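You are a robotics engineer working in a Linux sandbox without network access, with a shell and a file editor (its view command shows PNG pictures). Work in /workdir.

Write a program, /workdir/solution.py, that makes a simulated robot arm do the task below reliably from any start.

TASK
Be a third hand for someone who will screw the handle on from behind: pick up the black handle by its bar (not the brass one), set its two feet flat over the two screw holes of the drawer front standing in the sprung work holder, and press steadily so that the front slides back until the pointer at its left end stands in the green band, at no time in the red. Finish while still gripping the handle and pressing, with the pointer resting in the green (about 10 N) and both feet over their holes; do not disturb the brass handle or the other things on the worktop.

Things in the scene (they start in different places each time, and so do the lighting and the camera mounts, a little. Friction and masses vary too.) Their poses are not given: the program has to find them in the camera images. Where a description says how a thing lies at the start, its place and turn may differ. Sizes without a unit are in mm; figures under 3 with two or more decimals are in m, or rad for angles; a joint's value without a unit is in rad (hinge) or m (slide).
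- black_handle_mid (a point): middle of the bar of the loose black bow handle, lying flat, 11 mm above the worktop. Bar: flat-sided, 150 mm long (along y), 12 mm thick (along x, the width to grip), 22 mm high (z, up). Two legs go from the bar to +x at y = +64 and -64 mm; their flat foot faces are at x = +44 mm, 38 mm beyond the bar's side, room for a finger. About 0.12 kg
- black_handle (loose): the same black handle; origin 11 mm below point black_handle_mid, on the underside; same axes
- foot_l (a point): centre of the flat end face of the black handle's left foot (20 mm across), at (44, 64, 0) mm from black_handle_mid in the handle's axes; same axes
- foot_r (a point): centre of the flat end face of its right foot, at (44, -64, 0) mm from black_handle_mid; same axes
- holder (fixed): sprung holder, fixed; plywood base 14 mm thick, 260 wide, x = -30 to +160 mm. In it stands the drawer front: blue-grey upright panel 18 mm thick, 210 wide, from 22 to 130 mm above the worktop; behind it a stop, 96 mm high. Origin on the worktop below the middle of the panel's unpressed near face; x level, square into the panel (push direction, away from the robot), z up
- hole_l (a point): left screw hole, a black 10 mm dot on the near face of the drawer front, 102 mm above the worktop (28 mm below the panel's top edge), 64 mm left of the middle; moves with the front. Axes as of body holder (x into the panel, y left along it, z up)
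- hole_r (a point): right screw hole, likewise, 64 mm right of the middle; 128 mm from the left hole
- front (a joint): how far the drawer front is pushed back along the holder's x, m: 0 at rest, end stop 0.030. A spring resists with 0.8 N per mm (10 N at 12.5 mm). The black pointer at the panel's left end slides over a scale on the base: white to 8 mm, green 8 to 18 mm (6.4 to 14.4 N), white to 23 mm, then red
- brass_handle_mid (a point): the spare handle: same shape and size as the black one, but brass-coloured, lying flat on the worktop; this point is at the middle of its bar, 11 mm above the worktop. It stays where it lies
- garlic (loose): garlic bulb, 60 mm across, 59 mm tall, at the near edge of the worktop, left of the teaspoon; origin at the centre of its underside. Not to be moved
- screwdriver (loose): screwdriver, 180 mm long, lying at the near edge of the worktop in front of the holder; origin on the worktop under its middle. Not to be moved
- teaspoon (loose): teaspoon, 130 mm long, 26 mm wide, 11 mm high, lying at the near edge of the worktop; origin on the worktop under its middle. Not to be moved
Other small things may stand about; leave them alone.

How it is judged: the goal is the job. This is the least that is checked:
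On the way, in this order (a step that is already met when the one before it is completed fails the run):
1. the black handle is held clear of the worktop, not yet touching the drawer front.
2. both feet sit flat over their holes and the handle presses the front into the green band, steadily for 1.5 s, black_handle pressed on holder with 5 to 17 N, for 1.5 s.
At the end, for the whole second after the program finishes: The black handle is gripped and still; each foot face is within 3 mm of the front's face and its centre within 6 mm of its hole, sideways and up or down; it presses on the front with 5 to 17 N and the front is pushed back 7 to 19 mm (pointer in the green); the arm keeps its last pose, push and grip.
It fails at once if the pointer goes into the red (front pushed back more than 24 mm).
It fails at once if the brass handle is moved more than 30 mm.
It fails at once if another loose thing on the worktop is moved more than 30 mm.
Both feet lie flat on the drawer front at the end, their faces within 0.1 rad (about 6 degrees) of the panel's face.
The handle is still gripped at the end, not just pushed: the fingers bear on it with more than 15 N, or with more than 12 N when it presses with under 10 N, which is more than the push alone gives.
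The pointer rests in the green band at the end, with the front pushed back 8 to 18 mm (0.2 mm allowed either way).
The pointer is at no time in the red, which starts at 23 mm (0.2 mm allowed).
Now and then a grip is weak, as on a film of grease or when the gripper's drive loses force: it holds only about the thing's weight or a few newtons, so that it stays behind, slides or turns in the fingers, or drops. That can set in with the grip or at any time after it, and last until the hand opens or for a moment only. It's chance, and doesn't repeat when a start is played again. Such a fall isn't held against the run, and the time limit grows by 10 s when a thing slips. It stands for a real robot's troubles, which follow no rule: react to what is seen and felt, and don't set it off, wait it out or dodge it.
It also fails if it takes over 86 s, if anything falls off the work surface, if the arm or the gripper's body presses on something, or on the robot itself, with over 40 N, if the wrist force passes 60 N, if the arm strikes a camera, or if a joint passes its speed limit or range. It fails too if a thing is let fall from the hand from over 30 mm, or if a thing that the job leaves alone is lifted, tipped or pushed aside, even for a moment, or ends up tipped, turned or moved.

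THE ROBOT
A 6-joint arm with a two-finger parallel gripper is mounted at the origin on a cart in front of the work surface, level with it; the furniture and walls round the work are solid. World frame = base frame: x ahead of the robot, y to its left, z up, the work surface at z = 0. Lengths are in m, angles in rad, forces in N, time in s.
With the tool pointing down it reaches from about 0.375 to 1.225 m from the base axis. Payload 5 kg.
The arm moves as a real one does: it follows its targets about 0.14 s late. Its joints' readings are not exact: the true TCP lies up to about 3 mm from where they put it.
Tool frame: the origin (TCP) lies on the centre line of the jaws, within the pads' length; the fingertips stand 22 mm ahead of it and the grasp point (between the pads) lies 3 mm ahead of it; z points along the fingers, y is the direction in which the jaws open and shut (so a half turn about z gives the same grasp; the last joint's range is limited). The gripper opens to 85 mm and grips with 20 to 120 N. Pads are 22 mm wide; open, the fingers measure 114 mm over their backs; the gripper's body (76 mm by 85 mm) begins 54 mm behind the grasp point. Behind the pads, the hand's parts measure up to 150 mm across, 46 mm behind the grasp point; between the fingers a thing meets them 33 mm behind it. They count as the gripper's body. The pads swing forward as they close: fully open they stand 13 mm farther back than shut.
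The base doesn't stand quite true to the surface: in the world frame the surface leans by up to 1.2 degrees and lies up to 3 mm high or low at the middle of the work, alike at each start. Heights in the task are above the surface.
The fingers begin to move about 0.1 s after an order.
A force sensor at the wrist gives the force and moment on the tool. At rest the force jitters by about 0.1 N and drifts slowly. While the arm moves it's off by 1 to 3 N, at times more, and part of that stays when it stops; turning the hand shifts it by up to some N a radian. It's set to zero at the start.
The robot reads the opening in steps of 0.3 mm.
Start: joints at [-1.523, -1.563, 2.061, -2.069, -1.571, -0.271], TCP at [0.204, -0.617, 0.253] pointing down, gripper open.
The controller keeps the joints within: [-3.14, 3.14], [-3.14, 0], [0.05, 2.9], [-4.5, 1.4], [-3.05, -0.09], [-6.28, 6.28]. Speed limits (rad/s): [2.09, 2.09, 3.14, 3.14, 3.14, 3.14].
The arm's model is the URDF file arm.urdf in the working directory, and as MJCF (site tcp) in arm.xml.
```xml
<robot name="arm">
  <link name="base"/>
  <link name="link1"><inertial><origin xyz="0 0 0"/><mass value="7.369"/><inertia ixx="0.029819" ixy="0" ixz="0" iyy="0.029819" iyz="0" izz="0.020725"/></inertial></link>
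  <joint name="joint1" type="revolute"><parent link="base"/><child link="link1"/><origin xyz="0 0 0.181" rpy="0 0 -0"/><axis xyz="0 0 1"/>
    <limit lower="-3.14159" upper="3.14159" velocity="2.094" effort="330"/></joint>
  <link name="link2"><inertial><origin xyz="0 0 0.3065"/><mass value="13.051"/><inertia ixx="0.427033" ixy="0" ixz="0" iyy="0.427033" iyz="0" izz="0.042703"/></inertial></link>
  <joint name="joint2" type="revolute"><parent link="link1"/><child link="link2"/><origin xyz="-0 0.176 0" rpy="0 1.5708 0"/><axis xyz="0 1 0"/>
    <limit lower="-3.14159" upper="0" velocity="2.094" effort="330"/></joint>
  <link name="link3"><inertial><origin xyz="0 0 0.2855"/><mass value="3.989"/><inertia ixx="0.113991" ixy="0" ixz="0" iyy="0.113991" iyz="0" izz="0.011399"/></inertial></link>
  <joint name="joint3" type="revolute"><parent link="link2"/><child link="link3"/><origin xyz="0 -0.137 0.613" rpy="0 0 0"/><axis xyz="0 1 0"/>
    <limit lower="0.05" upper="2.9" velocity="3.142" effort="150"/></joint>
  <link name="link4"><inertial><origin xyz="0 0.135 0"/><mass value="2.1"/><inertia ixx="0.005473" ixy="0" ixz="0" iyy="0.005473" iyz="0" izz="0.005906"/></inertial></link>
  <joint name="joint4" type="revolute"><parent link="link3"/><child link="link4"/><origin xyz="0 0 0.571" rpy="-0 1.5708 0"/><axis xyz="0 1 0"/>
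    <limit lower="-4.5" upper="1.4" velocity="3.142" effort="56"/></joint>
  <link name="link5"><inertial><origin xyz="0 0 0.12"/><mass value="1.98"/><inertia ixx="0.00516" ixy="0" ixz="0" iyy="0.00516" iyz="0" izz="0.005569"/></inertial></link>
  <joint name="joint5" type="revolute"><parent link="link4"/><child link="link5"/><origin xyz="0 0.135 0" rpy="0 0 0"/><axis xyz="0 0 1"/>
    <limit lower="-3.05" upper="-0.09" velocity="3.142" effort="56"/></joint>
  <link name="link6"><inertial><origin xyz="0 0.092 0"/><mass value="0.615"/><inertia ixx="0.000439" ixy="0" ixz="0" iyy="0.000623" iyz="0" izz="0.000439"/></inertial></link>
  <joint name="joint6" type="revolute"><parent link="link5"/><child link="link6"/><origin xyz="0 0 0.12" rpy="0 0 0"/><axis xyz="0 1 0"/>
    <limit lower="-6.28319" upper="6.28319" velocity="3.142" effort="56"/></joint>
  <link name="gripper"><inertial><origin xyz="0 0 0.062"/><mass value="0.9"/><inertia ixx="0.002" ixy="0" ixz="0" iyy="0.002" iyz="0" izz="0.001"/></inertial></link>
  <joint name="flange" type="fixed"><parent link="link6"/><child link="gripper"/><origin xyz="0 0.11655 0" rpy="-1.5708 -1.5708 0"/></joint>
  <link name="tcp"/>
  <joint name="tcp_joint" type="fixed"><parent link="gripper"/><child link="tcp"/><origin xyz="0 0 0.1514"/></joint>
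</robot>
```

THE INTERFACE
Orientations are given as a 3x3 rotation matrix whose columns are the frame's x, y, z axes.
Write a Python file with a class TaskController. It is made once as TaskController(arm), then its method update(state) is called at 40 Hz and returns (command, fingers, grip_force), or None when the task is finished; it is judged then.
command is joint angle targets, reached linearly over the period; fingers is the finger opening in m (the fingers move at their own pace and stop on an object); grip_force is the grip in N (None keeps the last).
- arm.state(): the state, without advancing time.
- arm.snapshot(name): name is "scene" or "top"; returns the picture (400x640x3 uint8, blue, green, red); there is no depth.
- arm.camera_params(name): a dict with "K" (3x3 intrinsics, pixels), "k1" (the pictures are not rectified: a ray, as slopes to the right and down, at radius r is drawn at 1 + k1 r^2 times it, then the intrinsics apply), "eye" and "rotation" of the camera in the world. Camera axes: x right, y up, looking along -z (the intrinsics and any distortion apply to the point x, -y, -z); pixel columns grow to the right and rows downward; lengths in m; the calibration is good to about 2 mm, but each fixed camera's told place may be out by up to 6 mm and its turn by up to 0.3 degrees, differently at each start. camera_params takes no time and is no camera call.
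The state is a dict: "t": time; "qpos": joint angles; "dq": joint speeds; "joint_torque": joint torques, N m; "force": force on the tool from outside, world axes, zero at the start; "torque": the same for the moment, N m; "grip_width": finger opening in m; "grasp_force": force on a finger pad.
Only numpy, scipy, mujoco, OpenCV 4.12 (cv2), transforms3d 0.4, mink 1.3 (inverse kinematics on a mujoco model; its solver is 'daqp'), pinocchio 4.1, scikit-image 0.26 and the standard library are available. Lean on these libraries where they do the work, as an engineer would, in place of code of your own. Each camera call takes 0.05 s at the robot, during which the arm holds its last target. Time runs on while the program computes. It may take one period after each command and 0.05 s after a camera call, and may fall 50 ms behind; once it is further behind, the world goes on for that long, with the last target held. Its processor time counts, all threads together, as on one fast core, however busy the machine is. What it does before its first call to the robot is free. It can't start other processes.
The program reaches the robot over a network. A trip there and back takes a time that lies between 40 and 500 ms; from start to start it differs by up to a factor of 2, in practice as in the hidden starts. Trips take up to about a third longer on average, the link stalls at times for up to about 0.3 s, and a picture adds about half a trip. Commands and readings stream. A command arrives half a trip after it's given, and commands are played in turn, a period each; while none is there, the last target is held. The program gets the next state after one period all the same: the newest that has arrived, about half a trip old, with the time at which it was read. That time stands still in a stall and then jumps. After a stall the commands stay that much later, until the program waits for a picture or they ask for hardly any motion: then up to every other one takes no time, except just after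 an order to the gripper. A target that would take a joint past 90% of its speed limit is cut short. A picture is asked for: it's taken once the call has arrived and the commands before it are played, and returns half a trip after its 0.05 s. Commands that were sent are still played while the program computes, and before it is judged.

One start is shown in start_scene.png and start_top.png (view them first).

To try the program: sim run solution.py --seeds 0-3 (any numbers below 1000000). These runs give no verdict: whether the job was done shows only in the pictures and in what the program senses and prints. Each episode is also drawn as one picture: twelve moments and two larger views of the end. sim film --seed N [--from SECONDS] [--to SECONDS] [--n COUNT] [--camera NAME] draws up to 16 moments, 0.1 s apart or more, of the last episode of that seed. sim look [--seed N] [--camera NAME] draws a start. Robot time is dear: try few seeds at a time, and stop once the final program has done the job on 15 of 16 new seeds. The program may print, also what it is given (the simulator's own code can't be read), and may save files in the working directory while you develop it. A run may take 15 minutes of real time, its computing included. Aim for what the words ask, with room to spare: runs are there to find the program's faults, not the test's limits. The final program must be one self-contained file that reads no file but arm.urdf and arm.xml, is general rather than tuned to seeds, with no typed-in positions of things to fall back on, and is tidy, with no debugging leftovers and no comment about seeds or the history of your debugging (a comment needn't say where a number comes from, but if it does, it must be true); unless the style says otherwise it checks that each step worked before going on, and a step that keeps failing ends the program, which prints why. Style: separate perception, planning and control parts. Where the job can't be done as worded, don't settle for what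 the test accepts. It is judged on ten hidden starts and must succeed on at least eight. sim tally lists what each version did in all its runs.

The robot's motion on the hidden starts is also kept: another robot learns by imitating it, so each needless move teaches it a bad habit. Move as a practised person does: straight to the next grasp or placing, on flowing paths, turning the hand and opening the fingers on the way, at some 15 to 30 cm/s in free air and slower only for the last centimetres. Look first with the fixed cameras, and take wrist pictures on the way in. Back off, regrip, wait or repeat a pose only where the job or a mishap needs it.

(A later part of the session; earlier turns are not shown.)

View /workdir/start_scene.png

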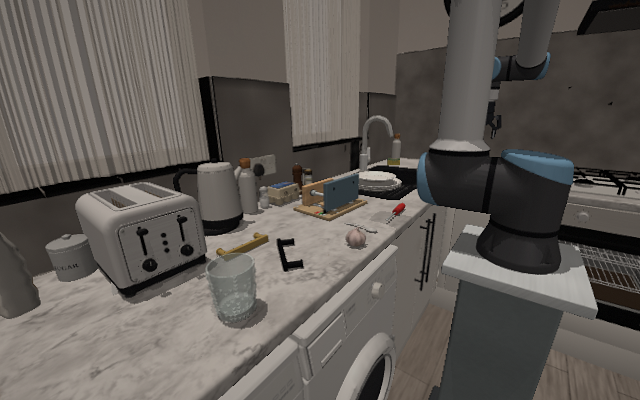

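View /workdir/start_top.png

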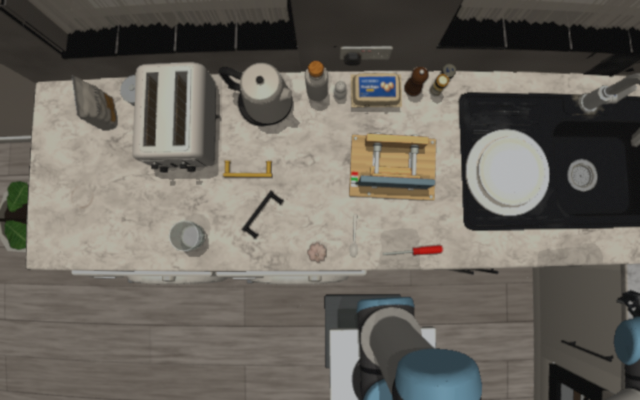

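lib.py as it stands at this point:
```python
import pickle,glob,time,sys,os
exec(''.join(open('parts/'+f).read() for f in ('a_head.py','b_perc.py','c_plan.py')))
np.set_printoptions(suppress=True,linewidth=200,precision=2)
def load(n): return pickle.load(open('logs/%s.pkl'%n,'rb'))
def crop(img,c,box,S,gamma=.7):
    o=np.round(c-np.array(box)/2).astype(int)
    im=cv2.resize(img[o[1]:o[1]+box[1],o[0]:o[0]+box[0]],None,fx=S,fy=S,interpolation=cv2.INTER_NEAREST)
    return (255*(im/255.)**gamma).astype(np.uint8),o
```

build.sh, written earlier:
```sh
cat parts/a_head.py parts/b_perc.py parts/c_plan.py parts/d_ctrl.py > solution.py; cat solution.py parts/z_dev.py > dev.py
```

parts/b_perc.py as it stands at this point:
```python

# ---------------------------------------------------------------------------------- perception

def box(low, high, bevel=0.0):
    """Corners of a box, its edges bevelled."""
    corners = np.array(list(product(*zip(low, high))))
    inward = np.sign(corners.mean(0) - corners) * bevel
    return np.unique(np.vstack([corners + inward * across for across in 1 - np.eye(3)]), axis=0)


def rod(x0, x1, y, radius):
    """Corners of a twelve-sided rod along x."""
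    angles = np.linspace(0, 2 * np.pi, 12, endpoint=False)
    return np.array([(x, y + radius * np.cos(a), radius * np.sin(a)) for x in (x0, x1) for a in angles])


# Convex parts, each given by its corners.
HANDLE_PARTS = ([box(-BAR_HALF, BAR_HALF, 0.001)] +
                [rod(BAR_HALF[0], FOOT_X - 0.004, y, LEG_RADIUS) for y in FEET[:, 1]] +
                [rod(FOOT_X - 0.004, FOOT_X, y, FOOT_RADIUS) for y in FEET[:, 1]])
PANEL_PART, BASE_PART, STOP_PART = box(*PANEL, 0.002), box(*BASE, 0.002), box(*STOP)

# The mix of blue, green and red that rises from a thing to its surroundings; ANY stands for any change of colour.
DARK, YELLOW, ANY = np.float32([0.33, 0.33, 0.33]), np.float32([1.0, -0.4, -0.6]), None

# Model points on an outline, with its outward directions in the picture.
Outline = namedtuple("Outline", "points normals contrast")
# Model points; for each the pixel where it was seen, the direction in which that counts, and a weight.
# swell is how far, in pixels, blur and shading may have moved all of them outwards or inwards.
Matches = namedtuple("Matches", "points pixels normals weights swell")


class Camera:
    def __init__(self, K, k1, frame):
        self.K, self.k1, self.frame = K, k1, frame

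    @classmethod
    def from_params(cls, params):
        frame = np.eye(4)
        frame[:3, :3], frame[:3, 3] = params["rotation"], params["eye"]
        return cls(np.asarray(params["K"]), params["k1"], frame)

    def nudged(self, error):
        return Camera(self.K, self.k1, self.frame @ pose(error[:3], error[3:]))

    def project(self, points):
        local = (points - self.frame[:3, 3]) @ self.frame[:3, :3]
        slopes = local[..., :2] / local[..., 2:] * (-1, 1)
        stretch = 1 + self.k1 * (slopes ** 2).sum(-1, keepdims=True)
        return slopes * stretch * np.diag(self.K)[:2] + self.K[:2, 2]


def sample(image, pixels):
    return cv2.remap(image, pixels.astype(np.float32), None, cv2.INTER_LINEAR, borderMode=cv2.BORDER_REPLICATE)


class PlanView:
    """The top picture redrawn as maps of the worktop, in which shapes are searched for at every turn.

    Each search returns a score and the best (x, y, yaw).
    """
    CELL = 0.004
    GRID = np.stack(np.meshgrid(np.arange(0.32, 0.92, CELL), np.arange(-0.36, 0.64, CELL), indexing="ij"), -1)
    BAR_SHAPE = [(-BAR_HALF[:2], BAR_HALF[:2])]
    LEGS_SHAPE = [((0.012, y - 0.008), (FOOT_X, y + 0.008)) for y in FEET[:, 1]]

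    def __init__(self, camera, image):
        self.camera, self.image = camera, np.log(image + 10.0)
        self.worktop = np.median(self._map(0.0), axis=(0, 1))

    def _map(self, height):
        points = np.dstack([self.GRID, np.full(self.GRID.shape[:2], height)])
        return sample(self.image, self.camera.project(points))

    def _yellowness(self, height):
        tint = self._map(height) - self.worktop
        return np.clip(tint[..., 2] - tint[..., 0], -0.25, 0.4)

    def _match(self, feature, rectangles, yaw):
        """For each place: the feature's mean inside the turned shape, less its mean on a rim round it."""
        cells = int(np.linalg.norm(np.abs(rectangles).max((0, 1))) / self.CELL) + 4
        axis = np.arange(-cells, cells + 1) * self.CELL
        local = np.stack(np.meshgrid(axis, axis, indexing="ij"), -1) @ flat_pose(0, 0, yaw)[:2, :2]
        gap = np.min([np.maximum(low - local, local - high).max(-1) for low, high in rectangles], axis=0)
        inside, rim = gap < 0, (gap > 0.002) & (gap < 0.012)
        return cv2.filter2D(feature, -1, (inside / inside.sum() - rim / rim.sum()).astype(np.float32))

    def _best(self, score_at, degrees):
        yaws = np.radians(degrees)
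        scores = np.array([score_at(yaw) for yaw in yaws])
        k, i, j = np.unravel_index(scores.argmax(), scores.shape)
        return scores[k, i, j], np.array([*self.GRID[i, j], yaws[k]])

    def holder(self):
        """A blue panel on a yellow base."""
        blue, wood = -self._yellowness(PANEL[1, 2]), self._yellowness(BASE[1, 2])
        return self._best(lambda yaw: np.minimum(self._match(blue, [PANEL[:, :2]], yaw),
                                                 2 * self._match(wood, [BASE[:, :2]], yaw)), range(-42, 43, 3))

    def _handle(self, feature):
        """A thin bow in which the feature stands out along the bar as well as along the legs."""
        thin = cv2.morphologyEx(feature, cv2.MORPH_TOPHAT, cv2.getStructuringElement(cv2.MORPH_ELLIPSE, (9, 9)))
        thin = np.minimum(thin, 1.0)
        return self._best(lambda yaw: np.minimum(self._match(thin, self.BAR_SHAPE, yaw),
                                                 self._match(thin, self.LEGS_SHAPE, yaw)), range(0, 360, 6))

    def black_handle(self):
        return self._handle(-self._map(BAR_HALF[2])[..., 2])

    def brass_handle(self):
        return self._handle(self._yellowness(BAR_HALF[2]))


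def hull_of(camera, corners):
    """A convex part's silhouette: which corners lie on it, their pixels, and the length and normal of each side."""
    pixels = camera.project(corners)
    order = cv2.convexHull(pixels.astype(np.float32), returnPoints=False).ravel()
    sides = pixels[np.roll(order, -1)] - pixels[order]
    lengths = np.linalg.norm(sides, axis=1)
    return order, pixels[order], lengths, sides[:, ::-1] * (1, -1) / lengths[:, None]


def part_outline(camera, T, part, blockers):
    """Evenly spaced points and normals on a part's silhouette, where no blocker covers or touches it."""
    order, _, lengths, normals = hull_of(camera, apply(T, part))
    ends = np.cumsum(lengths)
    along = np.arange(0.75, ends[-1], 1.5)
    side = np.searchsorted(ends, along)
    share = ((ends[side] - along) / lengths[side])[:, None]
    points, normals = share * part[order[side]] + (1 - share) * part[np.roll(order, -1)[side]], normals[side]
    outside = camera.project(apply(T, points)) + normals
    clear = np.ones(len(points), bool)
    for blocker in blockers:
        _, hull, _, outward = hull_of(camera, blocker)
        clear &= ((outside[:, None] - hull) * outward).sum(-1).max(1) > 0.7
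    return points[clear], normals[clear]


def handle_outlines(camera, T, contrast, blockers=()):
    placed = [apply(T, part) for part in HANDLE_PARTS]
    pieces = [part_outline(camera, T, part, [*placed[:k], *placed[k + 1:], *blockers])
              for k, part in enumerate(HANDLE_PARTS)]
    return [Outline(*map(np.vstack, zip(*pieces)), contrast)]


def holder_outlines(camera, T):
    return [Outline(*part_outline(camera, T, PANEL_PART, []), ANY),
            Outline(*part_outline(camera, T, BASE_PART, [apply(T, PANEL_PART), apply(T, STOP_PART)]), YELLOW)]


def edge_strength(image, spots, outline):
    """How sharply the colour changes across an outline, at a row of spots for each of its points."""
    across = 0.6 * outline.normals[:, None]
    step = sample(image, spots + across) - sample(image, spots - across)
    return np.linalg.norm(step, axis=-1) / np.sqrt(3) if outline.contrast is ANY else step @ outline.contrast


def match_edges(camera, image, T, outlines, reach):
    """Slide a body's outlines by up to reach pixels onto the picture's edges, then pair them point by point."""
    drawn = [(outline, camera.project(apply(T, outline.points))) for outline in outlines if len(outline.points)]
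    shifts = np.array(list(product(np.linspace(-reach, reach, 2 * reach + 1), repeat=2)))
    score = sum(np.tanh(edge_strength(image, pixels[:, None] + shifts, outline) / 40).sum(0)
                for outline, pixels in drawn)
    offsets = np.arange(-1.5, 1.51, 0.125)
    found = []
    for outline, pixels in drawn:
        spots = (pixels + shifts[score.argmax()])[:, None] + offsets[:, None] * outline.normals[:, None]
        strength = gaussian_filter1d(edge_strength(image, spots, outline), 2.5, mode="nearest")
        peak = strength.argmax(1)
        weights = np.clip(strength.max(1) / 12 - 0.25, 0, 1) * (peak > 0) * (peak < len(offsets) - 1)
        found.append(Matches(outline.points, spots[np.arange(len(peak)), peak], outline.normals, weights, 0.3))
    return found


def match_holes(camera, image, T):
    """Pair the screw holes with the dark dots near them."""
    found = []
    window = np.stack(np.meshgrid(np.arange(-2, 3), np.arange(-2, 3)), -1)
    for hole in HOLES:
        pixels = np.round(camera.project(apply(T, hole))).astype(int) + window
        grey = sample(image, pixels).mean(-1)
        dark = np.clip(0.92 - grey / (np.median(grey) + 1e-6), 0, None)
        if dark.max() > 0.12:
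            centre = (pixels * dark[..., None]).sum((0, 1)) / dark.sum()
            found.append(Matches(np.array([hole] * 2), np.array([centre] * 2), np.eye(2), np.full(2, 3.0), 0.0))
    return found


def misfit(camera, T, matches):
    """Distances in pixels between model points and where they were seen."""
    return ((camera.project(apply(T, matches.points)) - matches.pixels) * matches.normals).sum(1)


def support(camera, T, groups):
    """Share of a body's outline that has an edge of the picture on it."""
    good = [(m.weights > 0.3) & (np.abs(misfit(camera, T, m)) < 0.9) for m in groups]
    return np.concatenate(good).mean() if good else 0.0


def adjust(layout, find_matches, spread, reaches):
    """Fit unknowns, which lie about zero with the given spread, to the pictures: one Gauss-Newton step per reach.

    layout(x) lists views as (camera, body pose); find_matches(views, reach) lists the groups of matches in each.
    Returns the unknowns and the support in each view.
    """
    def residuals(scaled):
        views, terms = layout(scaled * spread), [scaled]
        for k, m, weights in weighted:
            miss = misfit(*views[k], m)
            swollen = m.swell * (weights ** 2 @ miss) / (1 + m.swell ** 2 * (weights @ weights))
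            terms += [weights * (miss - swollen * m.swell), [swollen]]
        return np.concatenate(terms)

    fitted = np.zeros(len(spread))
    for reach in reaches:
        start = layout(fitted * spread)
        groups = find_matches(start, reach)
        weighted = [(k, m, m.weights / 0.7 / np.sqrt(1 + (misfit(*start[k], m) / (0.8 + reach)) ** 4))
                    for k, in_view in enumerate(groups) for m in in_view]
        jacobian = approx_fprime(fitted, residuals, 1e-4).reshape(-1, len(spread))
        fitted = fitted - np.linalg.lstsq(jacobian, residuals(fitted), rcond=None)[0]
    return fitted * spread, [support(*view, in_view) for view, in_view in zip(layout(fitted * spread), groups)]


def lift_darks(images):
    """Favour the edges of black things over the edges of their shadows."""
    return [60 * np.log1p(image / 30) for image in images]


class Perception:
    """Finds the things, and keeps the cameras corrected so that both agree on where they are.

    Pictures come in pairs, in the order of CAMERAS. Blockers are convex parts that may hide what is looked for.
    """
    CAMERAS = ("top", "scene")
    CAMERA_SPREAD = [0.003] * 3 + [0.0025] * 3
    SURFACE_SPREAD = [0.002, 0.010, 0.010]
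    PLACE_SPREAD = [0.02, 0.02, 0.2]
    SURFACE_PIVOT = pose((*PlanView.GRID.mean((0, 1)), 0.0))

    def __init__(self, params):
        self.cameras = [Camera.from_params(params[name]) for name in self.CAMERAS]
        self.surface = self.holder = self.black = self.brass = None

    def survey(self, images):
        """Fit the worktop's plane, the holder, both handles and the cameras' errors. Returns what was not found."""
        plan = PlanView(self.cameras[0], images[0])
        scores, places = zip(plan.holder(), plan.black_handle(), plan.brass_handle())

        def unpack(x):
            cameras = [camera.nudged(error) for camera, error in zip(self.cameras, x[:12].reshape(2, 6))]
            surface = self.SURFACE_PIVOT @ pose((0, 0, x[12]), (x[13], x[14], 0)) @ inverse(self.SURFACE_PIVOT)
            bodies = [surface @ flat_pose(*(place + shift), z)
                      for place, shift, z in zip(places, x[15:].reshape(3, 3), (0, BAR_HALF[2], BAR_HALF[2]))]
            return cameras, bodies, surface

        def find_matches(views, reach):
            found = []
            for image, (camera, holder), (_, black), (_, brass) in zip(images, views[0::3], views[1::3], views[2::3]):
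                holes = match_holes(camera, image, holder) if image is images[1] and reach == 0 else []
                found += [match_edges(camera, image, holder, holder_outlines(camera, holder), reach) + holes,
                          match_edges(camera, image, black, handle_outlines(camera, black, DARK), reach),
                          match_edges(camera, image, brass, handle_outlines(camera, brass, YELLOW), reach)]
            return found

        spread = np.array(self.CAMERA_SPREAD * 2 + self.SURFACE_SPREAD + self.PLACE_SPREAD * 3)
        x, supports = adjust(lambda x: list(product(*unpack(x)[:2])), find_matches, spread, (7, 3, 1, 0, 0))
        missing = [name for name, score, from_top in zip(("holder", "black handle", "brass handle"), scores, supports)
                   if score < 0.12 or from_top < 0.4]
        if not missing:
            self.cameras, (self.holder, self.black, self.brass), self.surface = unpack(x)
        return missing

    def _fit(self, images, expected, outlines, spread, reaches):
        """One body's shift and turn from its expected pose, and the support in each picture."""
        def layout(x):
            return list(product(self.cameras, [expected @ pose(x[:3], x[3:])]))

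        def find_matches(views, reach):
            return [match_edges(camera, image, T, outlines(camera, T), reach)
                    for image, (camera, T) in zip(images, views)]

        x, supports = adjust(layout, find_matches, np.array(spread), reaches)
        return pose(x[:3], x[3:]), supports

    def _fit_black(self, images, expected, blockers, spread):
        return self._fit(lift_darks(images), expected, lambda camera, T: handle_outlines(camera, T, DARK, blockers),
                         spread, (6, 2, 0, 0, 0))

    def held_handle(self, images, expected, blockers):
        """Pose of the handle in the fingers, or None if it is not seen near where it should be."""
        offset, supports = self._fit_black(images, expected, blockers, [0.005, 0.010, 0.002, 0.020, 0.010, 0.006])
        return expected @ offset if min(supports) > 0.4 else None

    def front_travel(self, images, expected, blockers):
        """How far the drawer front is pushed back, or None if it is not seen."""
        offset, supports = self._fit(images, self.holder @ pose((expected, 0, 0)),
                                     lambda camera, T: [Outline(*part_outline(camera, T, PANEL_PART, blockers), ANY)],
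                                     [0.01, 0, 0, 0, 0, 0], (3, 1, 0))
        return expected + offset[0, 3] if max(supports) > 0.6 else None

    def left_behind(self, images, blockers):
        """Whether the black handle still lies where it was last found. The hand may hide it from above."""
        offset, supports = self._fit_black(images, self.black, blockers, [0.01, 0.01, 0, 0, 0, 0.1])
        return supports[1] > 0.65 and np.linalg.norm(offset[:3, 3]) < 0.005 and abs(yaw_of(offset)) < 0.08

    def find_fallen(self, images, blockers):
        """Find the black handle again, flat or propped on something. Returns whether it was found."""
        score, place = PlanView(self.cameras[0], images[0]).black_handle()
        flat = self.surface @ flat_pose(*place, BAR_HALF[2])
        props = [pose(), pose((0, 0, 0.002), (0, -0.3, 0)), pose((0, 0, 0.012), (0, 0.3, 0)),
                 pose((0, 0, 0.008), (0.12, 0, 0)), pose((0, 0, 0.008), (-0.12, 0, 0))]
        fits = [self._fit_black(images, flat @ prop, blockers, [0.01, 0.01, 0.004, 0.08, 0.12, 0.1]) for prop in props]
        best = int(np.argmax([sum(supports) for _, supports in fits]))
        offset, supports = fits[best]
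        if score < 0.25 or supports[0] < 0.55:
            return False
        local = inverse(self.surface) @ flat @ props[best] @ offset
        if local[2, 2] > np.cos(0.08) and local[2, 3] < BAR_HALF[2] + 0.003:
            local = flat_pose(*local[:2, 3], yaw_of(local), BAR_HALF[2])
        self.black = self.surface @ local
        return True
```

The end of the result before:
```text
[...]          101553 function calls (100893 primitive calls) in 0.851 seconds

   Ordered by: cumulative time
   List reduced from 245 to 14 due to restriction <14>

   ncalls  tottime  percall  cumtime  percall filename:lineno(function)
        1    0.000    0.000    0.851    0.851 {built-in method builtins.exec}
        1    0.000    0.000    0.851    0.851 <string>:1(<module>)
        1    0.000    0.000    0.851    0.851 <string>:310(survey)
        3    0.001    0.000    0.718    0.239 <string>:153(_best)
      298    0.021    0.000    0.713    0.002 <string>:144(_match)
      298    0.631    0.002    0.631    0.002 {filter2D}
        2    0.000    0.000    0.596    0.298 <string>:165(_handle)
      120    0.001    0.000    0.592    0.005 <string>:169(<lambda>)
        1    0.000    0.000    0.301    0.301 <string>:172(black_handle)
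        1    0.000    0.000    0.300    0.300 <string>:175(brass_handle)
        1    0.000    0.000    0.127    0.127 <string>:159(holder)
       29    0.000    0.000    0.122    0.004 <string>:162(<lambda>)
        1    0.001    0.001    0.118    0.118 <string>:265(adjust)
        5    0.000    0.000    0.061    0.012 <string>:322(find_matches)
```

```bash
cd /workdir; sed -i 's/if score < 0.12 or from_top/if score < 0.18 or from_top/; s/if score < 0.25 or supports/if score < 0.2 or supports/' parts/b_perc.py; cat > parts/z_fault.py <<'E'

_Logged=TaskController
class TaskController(_Logged):
    n=None; fired=False
    def _follow(s,poses,check=None):
        import sys
        who=sys._getframe(1).f_code.co_name
        if not s.fired and who==FAULT[0]: s.fired=True; s.n=-int(FAULT[1]*len(poses))
        yield from super()._follow(poses,check)
    def update(s,st):
        if len(FAULT)>4 and s.n is not None and s.n<FAULT[2]+60: st=dict(st,grasp_force=60. if st['grip_width']>.005 else 0.)
        r=super().update(st)
        if r is not None and s.n is not None:
            s.n+=1
            if 0<s.n<=FAULT[2] and r[1]==0: r=(r[0],FAULT[3],r[2])
        return r
E
cat > fault.sh <<'E'
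sh build.sh; (cat dev.py; echo "FAULT=$1"; cat parts/z_fault.py) > fault.py; echo "== $1"; sim run fault.py --seeds $2 | grep -v '^[0-9]* run\|printed'
E
sh fault.sh "('_carry',.55,14,.0128)" 20-21; sh fault.sh "('_press',.0,14,.0128)" 22-23; sh fault.sh "('_press',1.0,14,.03)" 24;  sh fault.sh "('_carry',.05,30,.0135,1)" 25
```

```text
== ('_carry',.55,14,.0128)
seed 20: ran (25.41 s, 1.52 s of it while the program computed)
  peaks (forces smoothed over 0.04 s; joint_speed as a share of its limit): {'wrist_N': 12.21, 'joint_speed': 0.34}
    8.9 s: the grip has gone weak
    Holding with 9.7 N, front at 12.6 mm, feet within 1.1 mm of their holes
    log 905ff
seed 21: ran (26.93 s, 1.5 s of it while the program computed)
  peaks (forces smoothed over 0.04 s; joint_speed as a share of its limit): {'wrist_N': 11.1, 'joint_speed': 0.34}
    10.1 s: the grip has gone weak
    Holding with 10.5 N, front at 12.8 mm, feet within 0.5 mm of their holes
    log 7d1ce
seed 20 drawn, picture: /workdir/pics/film_26_20.png
seed 21 drawn, picture: /workdir/pics/film_26_21.png
== ('_press',.0,14,.0128)
seed 22: ran (33.71 s, 1.56 s of it while the program computed)
  peaks (forces smoothed over 0.04 s; joint_speed as a share of its limit): {'wrist_N': 11.16, 'joint_speed': 0.35}
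    12.7 s: the grip has gone weak
    20.8 s: the grip has gone weak
    Holding with 10.2 N, front at 12.7 mm, feet within 0.9 mm of their holes
    log b8c9c
seed 23: ran (41.8 s, 1.51 s of it while the program computed)
  peaks (forces smoothed over 0.04 s; joint_speed as a share of its limit): {'wrist_N': 11.63, 'joint_speed': 0.33}
    12.0 s: the grip has gone weak
    26.6 s: the handle has slid or turned in the fingers
    Holding with 10.4 N, front at 13.1 mm, feet within 0.9 mm of their holes
    log 821ef
seed 22 drawn, picture: /workdir/pics/film_28_22.png
seed 23 drawn, picture: /workdir/pics/film_28_23.png
== ('_press',1.0,14,.03)
seed 24: ran (38.36 s, 0.98 s of it while the program computed)
  peaks (forces smoothed over 0.04 s; joint_speed as a share of its limit): {'wrist_N': 11.35, 'joint_speed': 0.45}
    15.2 s: the grip has gone weak
    23.1 s: the grip has gone weak
    Holding with 10.7 N, front at 12.7 mm, feet within 0.4 mm of their holes
    log f7bea
seed 24 drawn, picture: /workdir/pics/film_29_24.png
== ('_carry',.05,30,.0135,1)
seed 25: ran (28.81 s, 1.5 s of it while the program computed)
  peaks (forces smoothed over 0.04 s; joint_speed as a share of its limit): {'wrist_N': 12.44, 'joint_speed': 0.44}
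    8.5 s: the handle is out of the fingers
    15.2 s: the grip has gone weak
    Holding with 10.7 N, front at 13.5 mm, feet within 1.5 mm of their holes
    log 15d3d
seed 25 drawn, picture: /workdir/pics/film_30_25.png
```

View /workdir/pics/film_28_23.png

View /workdir/pics/film_29_24.png

```bash
cd /workdir; cat > ev.py <<'E'
from lib import *
K=Kinematics(); rows=[]
for n in sys.argv[1:]:
    L=load(n); H=L['holder']; print('==',n,'pics',[p[2] for p in L['pics'][::2]]); prev=None
    for i,(s,C) in enumerate(zip(L['st'],L['cmd'])):
        key=(round(s['grasp_force']/15),s['grip_width']<.005,C[1])
        if key!=prev:
            T=inverse(H)@K.tool(s['qpos']); print('  ',i,'%.2f'%s['t'],T[:3,3]*1e3,'tilt %.0f'%np.degrees(np.arccos(-T[2,2])),'w %.1f/%.0f g %.1f'%(s['grip_width']*1e3,C[1]*1e3,s['grasp_force']),s['force'])
        prev=key
    r=[]
    for name,im,i,tool,ih in L['pics'][2:]:
        c=Camera.from_params(L[name]).project(apply(H,[-.03,.12,.04])); r.append(crop(im,c,(160,110) if name=='top' else (130,110),2,.8)[0])
    r=np.hstack(r)[:,:2320]; rows.append(np.pad(r,((0,0),(0,2320-r.shape[1]),(0,0))))
cv2.imwrite('v.png',np.vstack(rows))
E
python ev.py 905ff 7d1ce b8c9c 821ef f7bea 15d3d
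```

View /workdir/v.png

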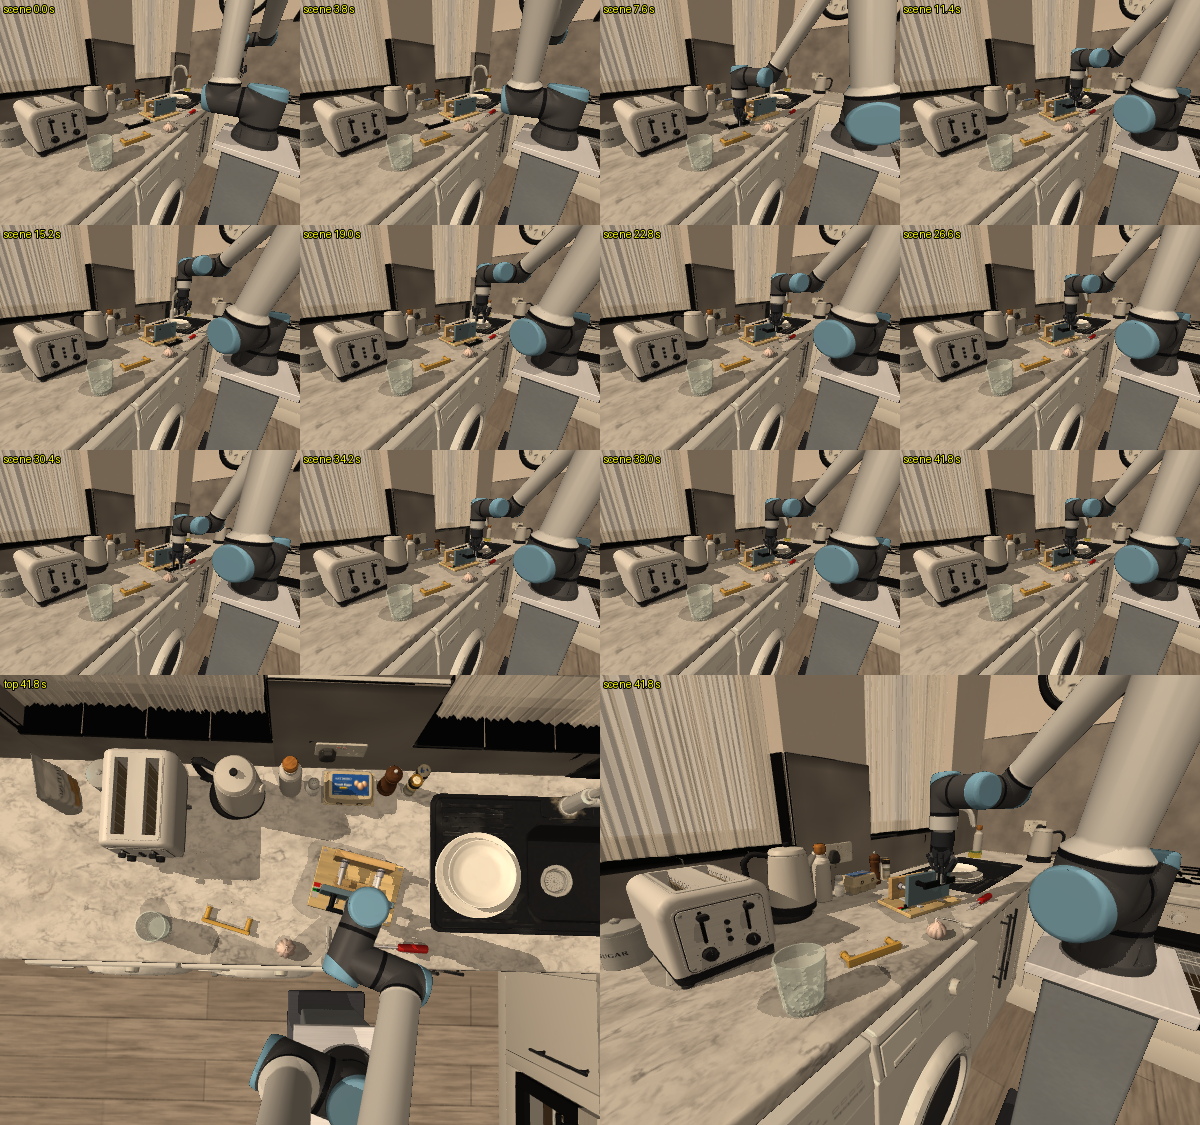

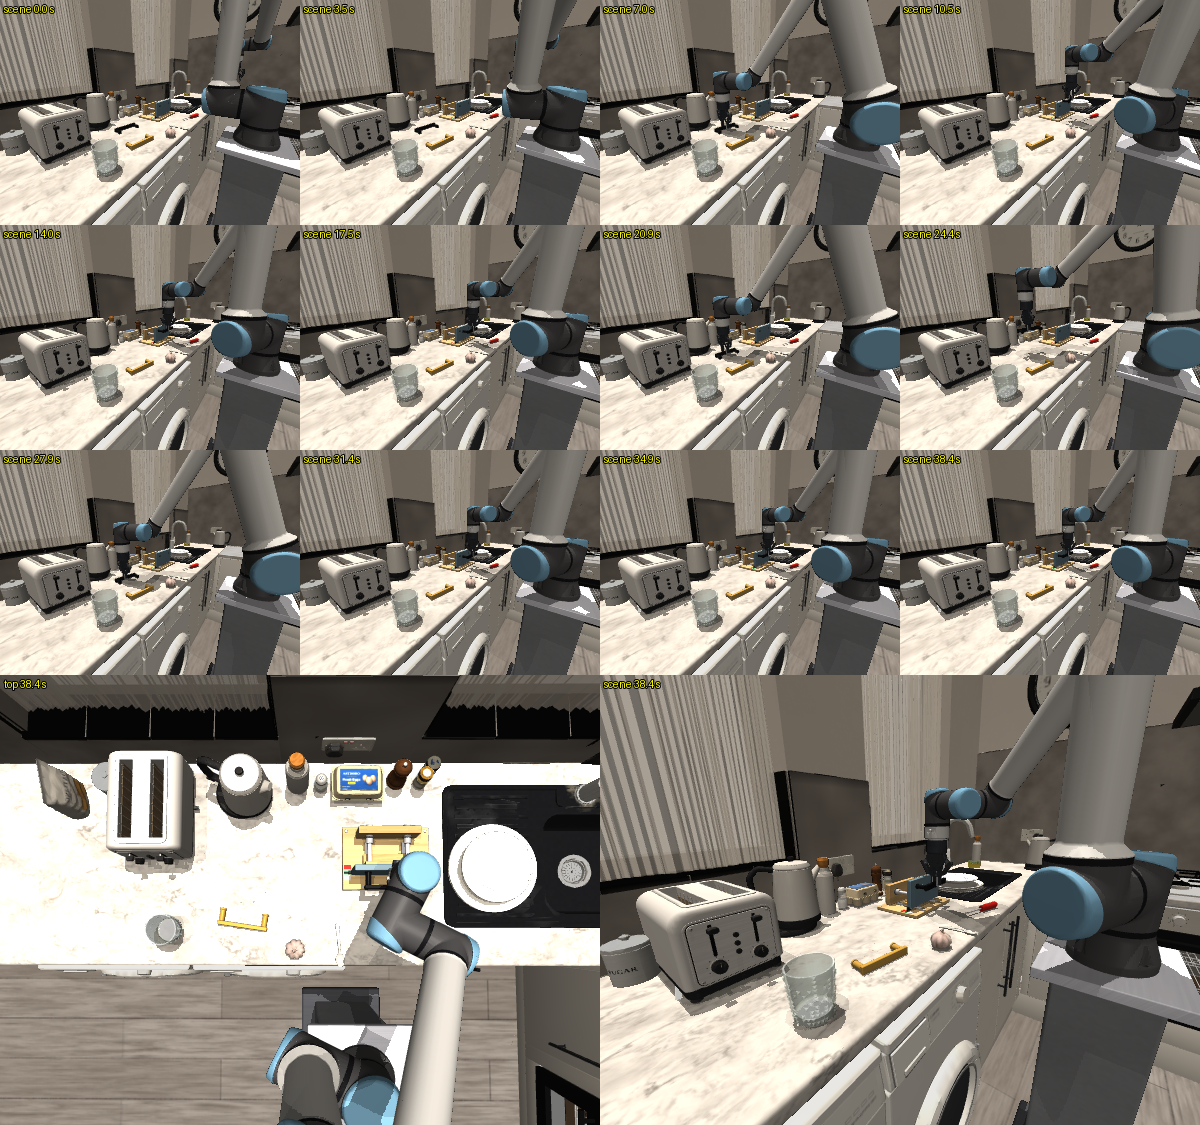

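```text
== 905ff pics [1, 362, 537, 609, 642]
   0 0.00 [-361.55 -605.04  260.33] tilt 0 w 85.4/50 g 0.0 [0. 0. 0.]
   184 6.38 [-58.76 325.25  55.24] tilt 0 w 50.0/0 g 0.0 [-0.88  0.52 -0.43]
   214 7.12 [-58.55 326.05  27.04] tilt 0 w 10.9/0 g 45.7 [-4.03 -1.87 20.46]
   215 7.13 [-58.47 326.07  27.14] tilt 0 w 10.4/0 g 60.1 [-0.95 -0.27  5.23]
   279 8.75 [-78.   171.79 124.71] tilt 0 w 11.2/0 g 39.0 [-0.62 -1.   -1.14]
   280 8.77 [-78.53 167.16 124.68] tilt 0 w 12.3/0 g 0.0 [-1.2  -0.81 -1.13]
   296 9.16 [-85.94  60.55 121.39] tilt 0 w 4.4/0 g 0.0 [ 0.03 -1.12 -0.5 ]
   310 9.53 [-82.17   8.92 118.61] tilt 0 w 0.0/50 g 0.0 [ 0.32 -0.73  0.3 ]
   328 9.97 [-81.98   6.91 118.51] tilt 0 w 8.5/50 g 0.0 [0.23 0.27 0.03]
   438 14.21 [-93.74 131.26  46.09] tilt 0 w 50.0/0 g 0.0 [ 0.31 -0.84 -0.22]
   465 14.89 [-93.79 131.35  27.03] tilt 0 w 10.9/0 g 44.9 [-4.35  0.74 23.48]
   466 14.92 [-93.63 131.34  27.16] tilt 0 w 10.4/0 g 60.8 [-2.88  1.05  8.67]
== 7d1ce pics [1, 397, 587, 657]
   0 0.00 [-229.46 -632.39  263.27] tilt 1 w 85.4/50 g 0.0 [0. 0. 0.]
   195 7.02 [-235.25  415.9    75.72] tilt 0 w 50.0/0 g 0.0 [ 1.45  2.46 -1.  ]
   231 7.88 [-236.27  419.45   26.97] tilt 0 w 11.7/0 g 8.1 [1.46 1.07 0.01]
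   232 7.90 [-236.23  419.5    27.02] tilt 0 w 10.4/0 g 59.5 [1.26 1.02 0.65]
   314 10.00 [-152.75  207.51  123.95] tilt 0 w 12.3/0 g 0.0 [ 1.33 -0.28 -1.56]
   332 10.40 [-111.91  103.42  121.95] tilt 0 w 3.3/0 g 0.0 [0.54 0.87 0.15]
   350 10.88 [-79.75  19.31 118.9 ] tilt 0 w 0.0/50 g 0.0 [ 0.66 -0.6  -0.08]
   375 11.53 [-79.05  17.08 118.84] tilt 0 w 8.5/50 g 0.0 [ 0.11  0.41 -0.  ]
   472 15.98 [-95.01 184.15  71.89] tilt 0 w 50.0/0 g 0.0 [-0.98  0.65 -1.74]
   508 16.88 [-95.15 184.83  27.04] tilt 0 w 10.4/0 g 60.1 [-0.7   0.59  1.62]
== b8c9c pics [1, 361, 508, 854, 926]
   0 0.00 [-449.66 -511.83  262.48] tilt 1 w 85.4/50 g 0.0 [0. 0. 0.]
   198 6.96 [-131.49  506.94   87.04] tilt 0 w 50.0/0 g 0.0 [ 2.28  1.67 -0.09]
   236 7.89 [-130.97  513.82   27.11] tilt 0 w 10.6/0 g 59.1 [ 0.64 -0.34  2.85]
   378 12.62 [-72.06   0.04 117.93] tilt 0 w 11.2/0 g 36.4 [-0.01  0.12 -0.83]
   379 12.64 [-72.05   0.05 117.93] tilt 0 w 12.6/0 g 0.0 [-0.11  0.16  0.04]
   396 13.06 [-61.44   1.46 117.17] tilt 0 w 1.9/0 g 0.0 [-1.02  0.09 -1.05]
   439 14.14 [-66.39   2.28 116.76] tilt 0 w 0.0/50 g 0.0 [-0.3   0.11  0.36]
   460 14.64 [-69.11   2.26 116.81] tilt 0 w 6.0/50 g 0.0 [ 0.06 -0.33  0.07]
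   582 19.43 [-85.36 -11.36  67.79] tilt 7 w 50.0/0 g 0.0 [ 0.03 -0.15 -1.3 ]
   617 20.27 [-80.92  -9.58  27.22] tilt 7 w 10.6/0 g 61.9 [-2.36  0.34  4.96]
   638 20.81 [-80.93  -9.57  27.24] tilt 7 w 11.2/0 g 32.1 [-0.1  -0.23 -0.67]
   714 22.72 [-81.08  -9.32  52.85] tilt 7 w 11.2/50 g 31.4 [ 0.66 -0.43 -0.79]
   734 23.22 [-81.04  -9.45  33.29] tilt 7 w 13.7/50 g 0.0 [-0.39 -0.04  0.05]
   765 24.02 [-80.94  -9.51  33.01] tilt 7 w 50.0/0 g 0.0 [-0.56 -0.28  0.45]
   796 24.79 [-80.85  -9.62  27.29] tilt 8 w 10.6/0 g 61.3 [-1.31  0.8   4.48]
== 821ef pics [1, 304, 468, 640, 712, 979, 1051]
   0 0.00 [-153.67 -662.42  260.01] tilt 0 w 85.4/50 g 0.0 [0. 0. 0.]
   176 6.62 [-22.18 246.    71.67] tilt 0 w 50.0/0 g 0.0 [-0.5  -0.95 -1.35]
   211 7.51 [-21.89 248.55  27.  ] tilt 0 w 10.4/0 g 61.3 [-4.   -1.32  7.52]
   325 11.93 [-72.1    0.01 117.91] tilt 0 w 11.2/0 g 39.4 [ 0.19 -0.11 -1.18]
   326 11.96 [-72.09   0.02 117.91] tilt 0 w 12.6/0 g 0.0 [ 0.1  -0.13 -0.01]
   343 12.38 [-60.86   0.28 117.76] tilt 0 w 1.1/0 g 0.0 [-0.66 -0.38  0.68]
   400 13.80 [-67.95   0.41 117.6 ] tilt 0 w 0.0/50 g 0.0 [-0.34 -0.37  0.01]
   426 14.44 [-70.19   0.4  117.71] tilt 0 w 8.5/50 g 0.0 [ 0.04 -0.5  -0.37]
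   543 19.37 [-86.44  -7.49  85.15] tilt 0 w 50.0/0 g 0.0 [ 0.17  0.77 -1.03]
   582 20.27 [-87.31  -5.93  27.06] tilt 0 w 10.9/0 g 47.0 [0.77 0.01 9.06]
   583 20.30 [-87.23  -5.94  27.12] tilt 0 w 10.6/0 g 60.6 [-0.81  0.2   4.67]
   825 29.48 [-87.11  -5.53  64.07] tilt 0 w 10.6/50 g 59.9 [-0.27 -0.11 -2.57]
   849 30.09 [-87.56  -5.85  33.07] tilt 0 w 12.0/50 g 6.2 [-0.55 -0.03 -0.99]
   886 30.98 [-87.42  -5.86  33.  ] tilt 0 w 50.0/0 g 0.0 [-0.18 -0.28  0.16]
   921 31.87 [-87.33  -5.94  27.06] tilt 0 w 10.6/0 g 60.9 [-4.3   0.61  8.8 ]
   970 33.09 [-87.13  -5.84  76.96] tilt 0 w 11.5/0 g 23.4 [-0.19 -0.97 -1.7 ]
   971 33.14 [-86.74  -5.71  86.87] tilt 0 w 11.7/0 g 11.0 [-1.43 -2.55 -2.48]
   973 33.19 [-86.1   -5.55  96.54] tilt 0 w 10.4/0 g 46.4 [-0.7  -1.74 -2.6 ]
   974 33.22 [-85.67  -5.4  101.02] tilt 0 w 10.1/0 g 64.0 [-0.37 -1.32 -0.19]
== f7bea pics [1, 356, 429, 1051, 1124]
   0 0.00 [-383.47 -543.55  254.64] tilt 0 w 85.4/50 g 0.0 [0. 0. 0.]
   187 6.65 [ 76.04 345.84  65.57] tilt 0 w 50.0/0 g 0.0 [ 1.28  0.95 -0.44]
   218 7.47 [ 77.04 347.51  27.14] tilt 0 w 10.6/0 g 58.9 [0.89 0.15 0.48]
   429 15.25 [-28.81  -7.8  116.84] tilt 1 w 30.0/0 g 1.8 [-3.22  1.65 -1.73]
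   459 15.97 [-29.22  -7.8  116.6 ] tilt 1 w 10.6/0 g 63.2 [-11.84   0.9   -0.32]
   622 20.08 [ 75.88 345.53  93.7 ] tilt 0 w 10.6/50 g 62.7 [ 1.98 -0.18 -2.33]
   643 20.59 [ 76.63 347.49  33.46] tilt 0 w 12.8/50 g 0.0 [-0.09  0.01 -0.45]
   675 21.38 [ 76.85 347.54  32.96] tilt 0 w 50.0/0 g 0.0 [-0.02  0.1  -0.02]
   712 22.30 [ 76.89 347.51  27.01] tilt 0 w 10.9/0 g 48.5 [-7.11 -2.35 22.35]
   713 22.32 [ 77.06 347.54  27.21] tilt 0 w 10.6/0 g 60.2 [1.02 0.97 0.02]
   740 23.00 [ 76.74 347.48  27.94] tilt 0 w 10.9/0 g 47.4 [-0.21  0.53 -1.02]
   741 23.02 [ 76.71 347.47  28.45] tilt 0 w 11.5/0 g 27.7 [ 0.02  0.75 -1.49]
   743 23.07 [ 76.67 347.45  29.86] tilt 0 w 11.5/0 g 22.5 [ 0.27  0.59 -1.93]
   831 25.27 [ 76.51 347.57  55.58] tilt 0 w 11.5/50 g 20.7 [-1.03  0.5  -2.36]
   850 25.76 [ 76.7  347.51  33.19] tilt 0 w 12.0/50 g 2.4 [-0.09  0.25 -0.38]
   882 26.50 [ 76.85 347.54  32.99] tilt 0 w 50.0/0 g 0.0 [-0.04  0.33  0.56]
   913 27.34 [ 77.01 347.53  27.17] tilt 0 w 10.6/0 g 59.8 [-0.57  0.68 -0.19]
== 15d3d pics [1, 361, 537, 729, 804]
   0 0.00 [-253.92 -588.2   262.53] tilt 1 w 85.4/50 g 0.0 [0. 0. 0.]
   186 6.29 [ 19.36 365.93  40.52] tilt 0 w 50.0/0 g 0.0 [-0.4   0.4   0.02]
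   211 6.90 [ 19.49 366.09  27.06] tilt 0 w 10.6/0 g 59.4 [-3.27 -0.8   4.19]
   276 8.53 [-15.43 303.58 192.24] tilt 0 w 0.0/0 g 0.0 [-0.28  1.09 -1.1 ]
   312 9.43 [-70.32 196.86 197.24] tilt 0 w 0.0/50 g 0.0 [-0.23 -0.06  0.51]
   329 9.85 [-70.49 196.52 197.27] tilt 0 w 7.1/50 g 0.0 [-0.34  0.23  0.  ]
   446 14.14 [ 18.31 366.16  43.78] tilt 0 w 50.0/0 g 0.0 [-0.25 -0.26 -0.68]
   472 14.84 [ 18.42 366.26  27.05] tilt 0 w 10.6/0 g 59.4 [-2.98 -1.22  3.98]
   483 15.10 [ 18.45 366.28  27.07] tilt 0 w 11.5/0 g 19.9 [-0.21  0.16 -0.67]
   485 15.15 [ 18.38 366.26  27.01] tilt 0 w 12.0/0 g 4.6 [0.03 0.1  0.47]
   506 15.69 [ 18.42 366.27  50.74] tilt 0 w 1.9/0 g 0.0 [ 0.51 -0.45  0.88]
   509 15.76 [ 18.4  366.25  52.97] tilt 0 w 0.0/50 g 0.0 [-0.31 -0.01  0.35]
   526 16.17 [ 18.19 366.17  54.41] tilt 0 w 6.0/50 g 0.0 [-0.38  0.5  -0.15]
   568 18.03 [ 18.38 366.35  37.71] tilt 0 w 50.0/0 g 0.0 [0.27 0.26 0.56]
   593 18.68 [ 18.46 366.3   27.15] tilt 0 w 10.6/0 g 58.8 [-1.29  0.71  0.24]
   669 20.57 [-53.89 233.26 199.75] tilt 0 w 10.9/0 g 47.2 [ 0.36  1.04 -1.95]
   671 20.60 [-55.8  229.2  199.62] tilt 0 w 11.5/0 g 19.9 [-0.14  0.05 -0.94]
   674 20.68 [-61.87 215.79 198.89] tilt 0 w 10.4/0 g 64.3 [-0.93  0.55  0.15]
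```

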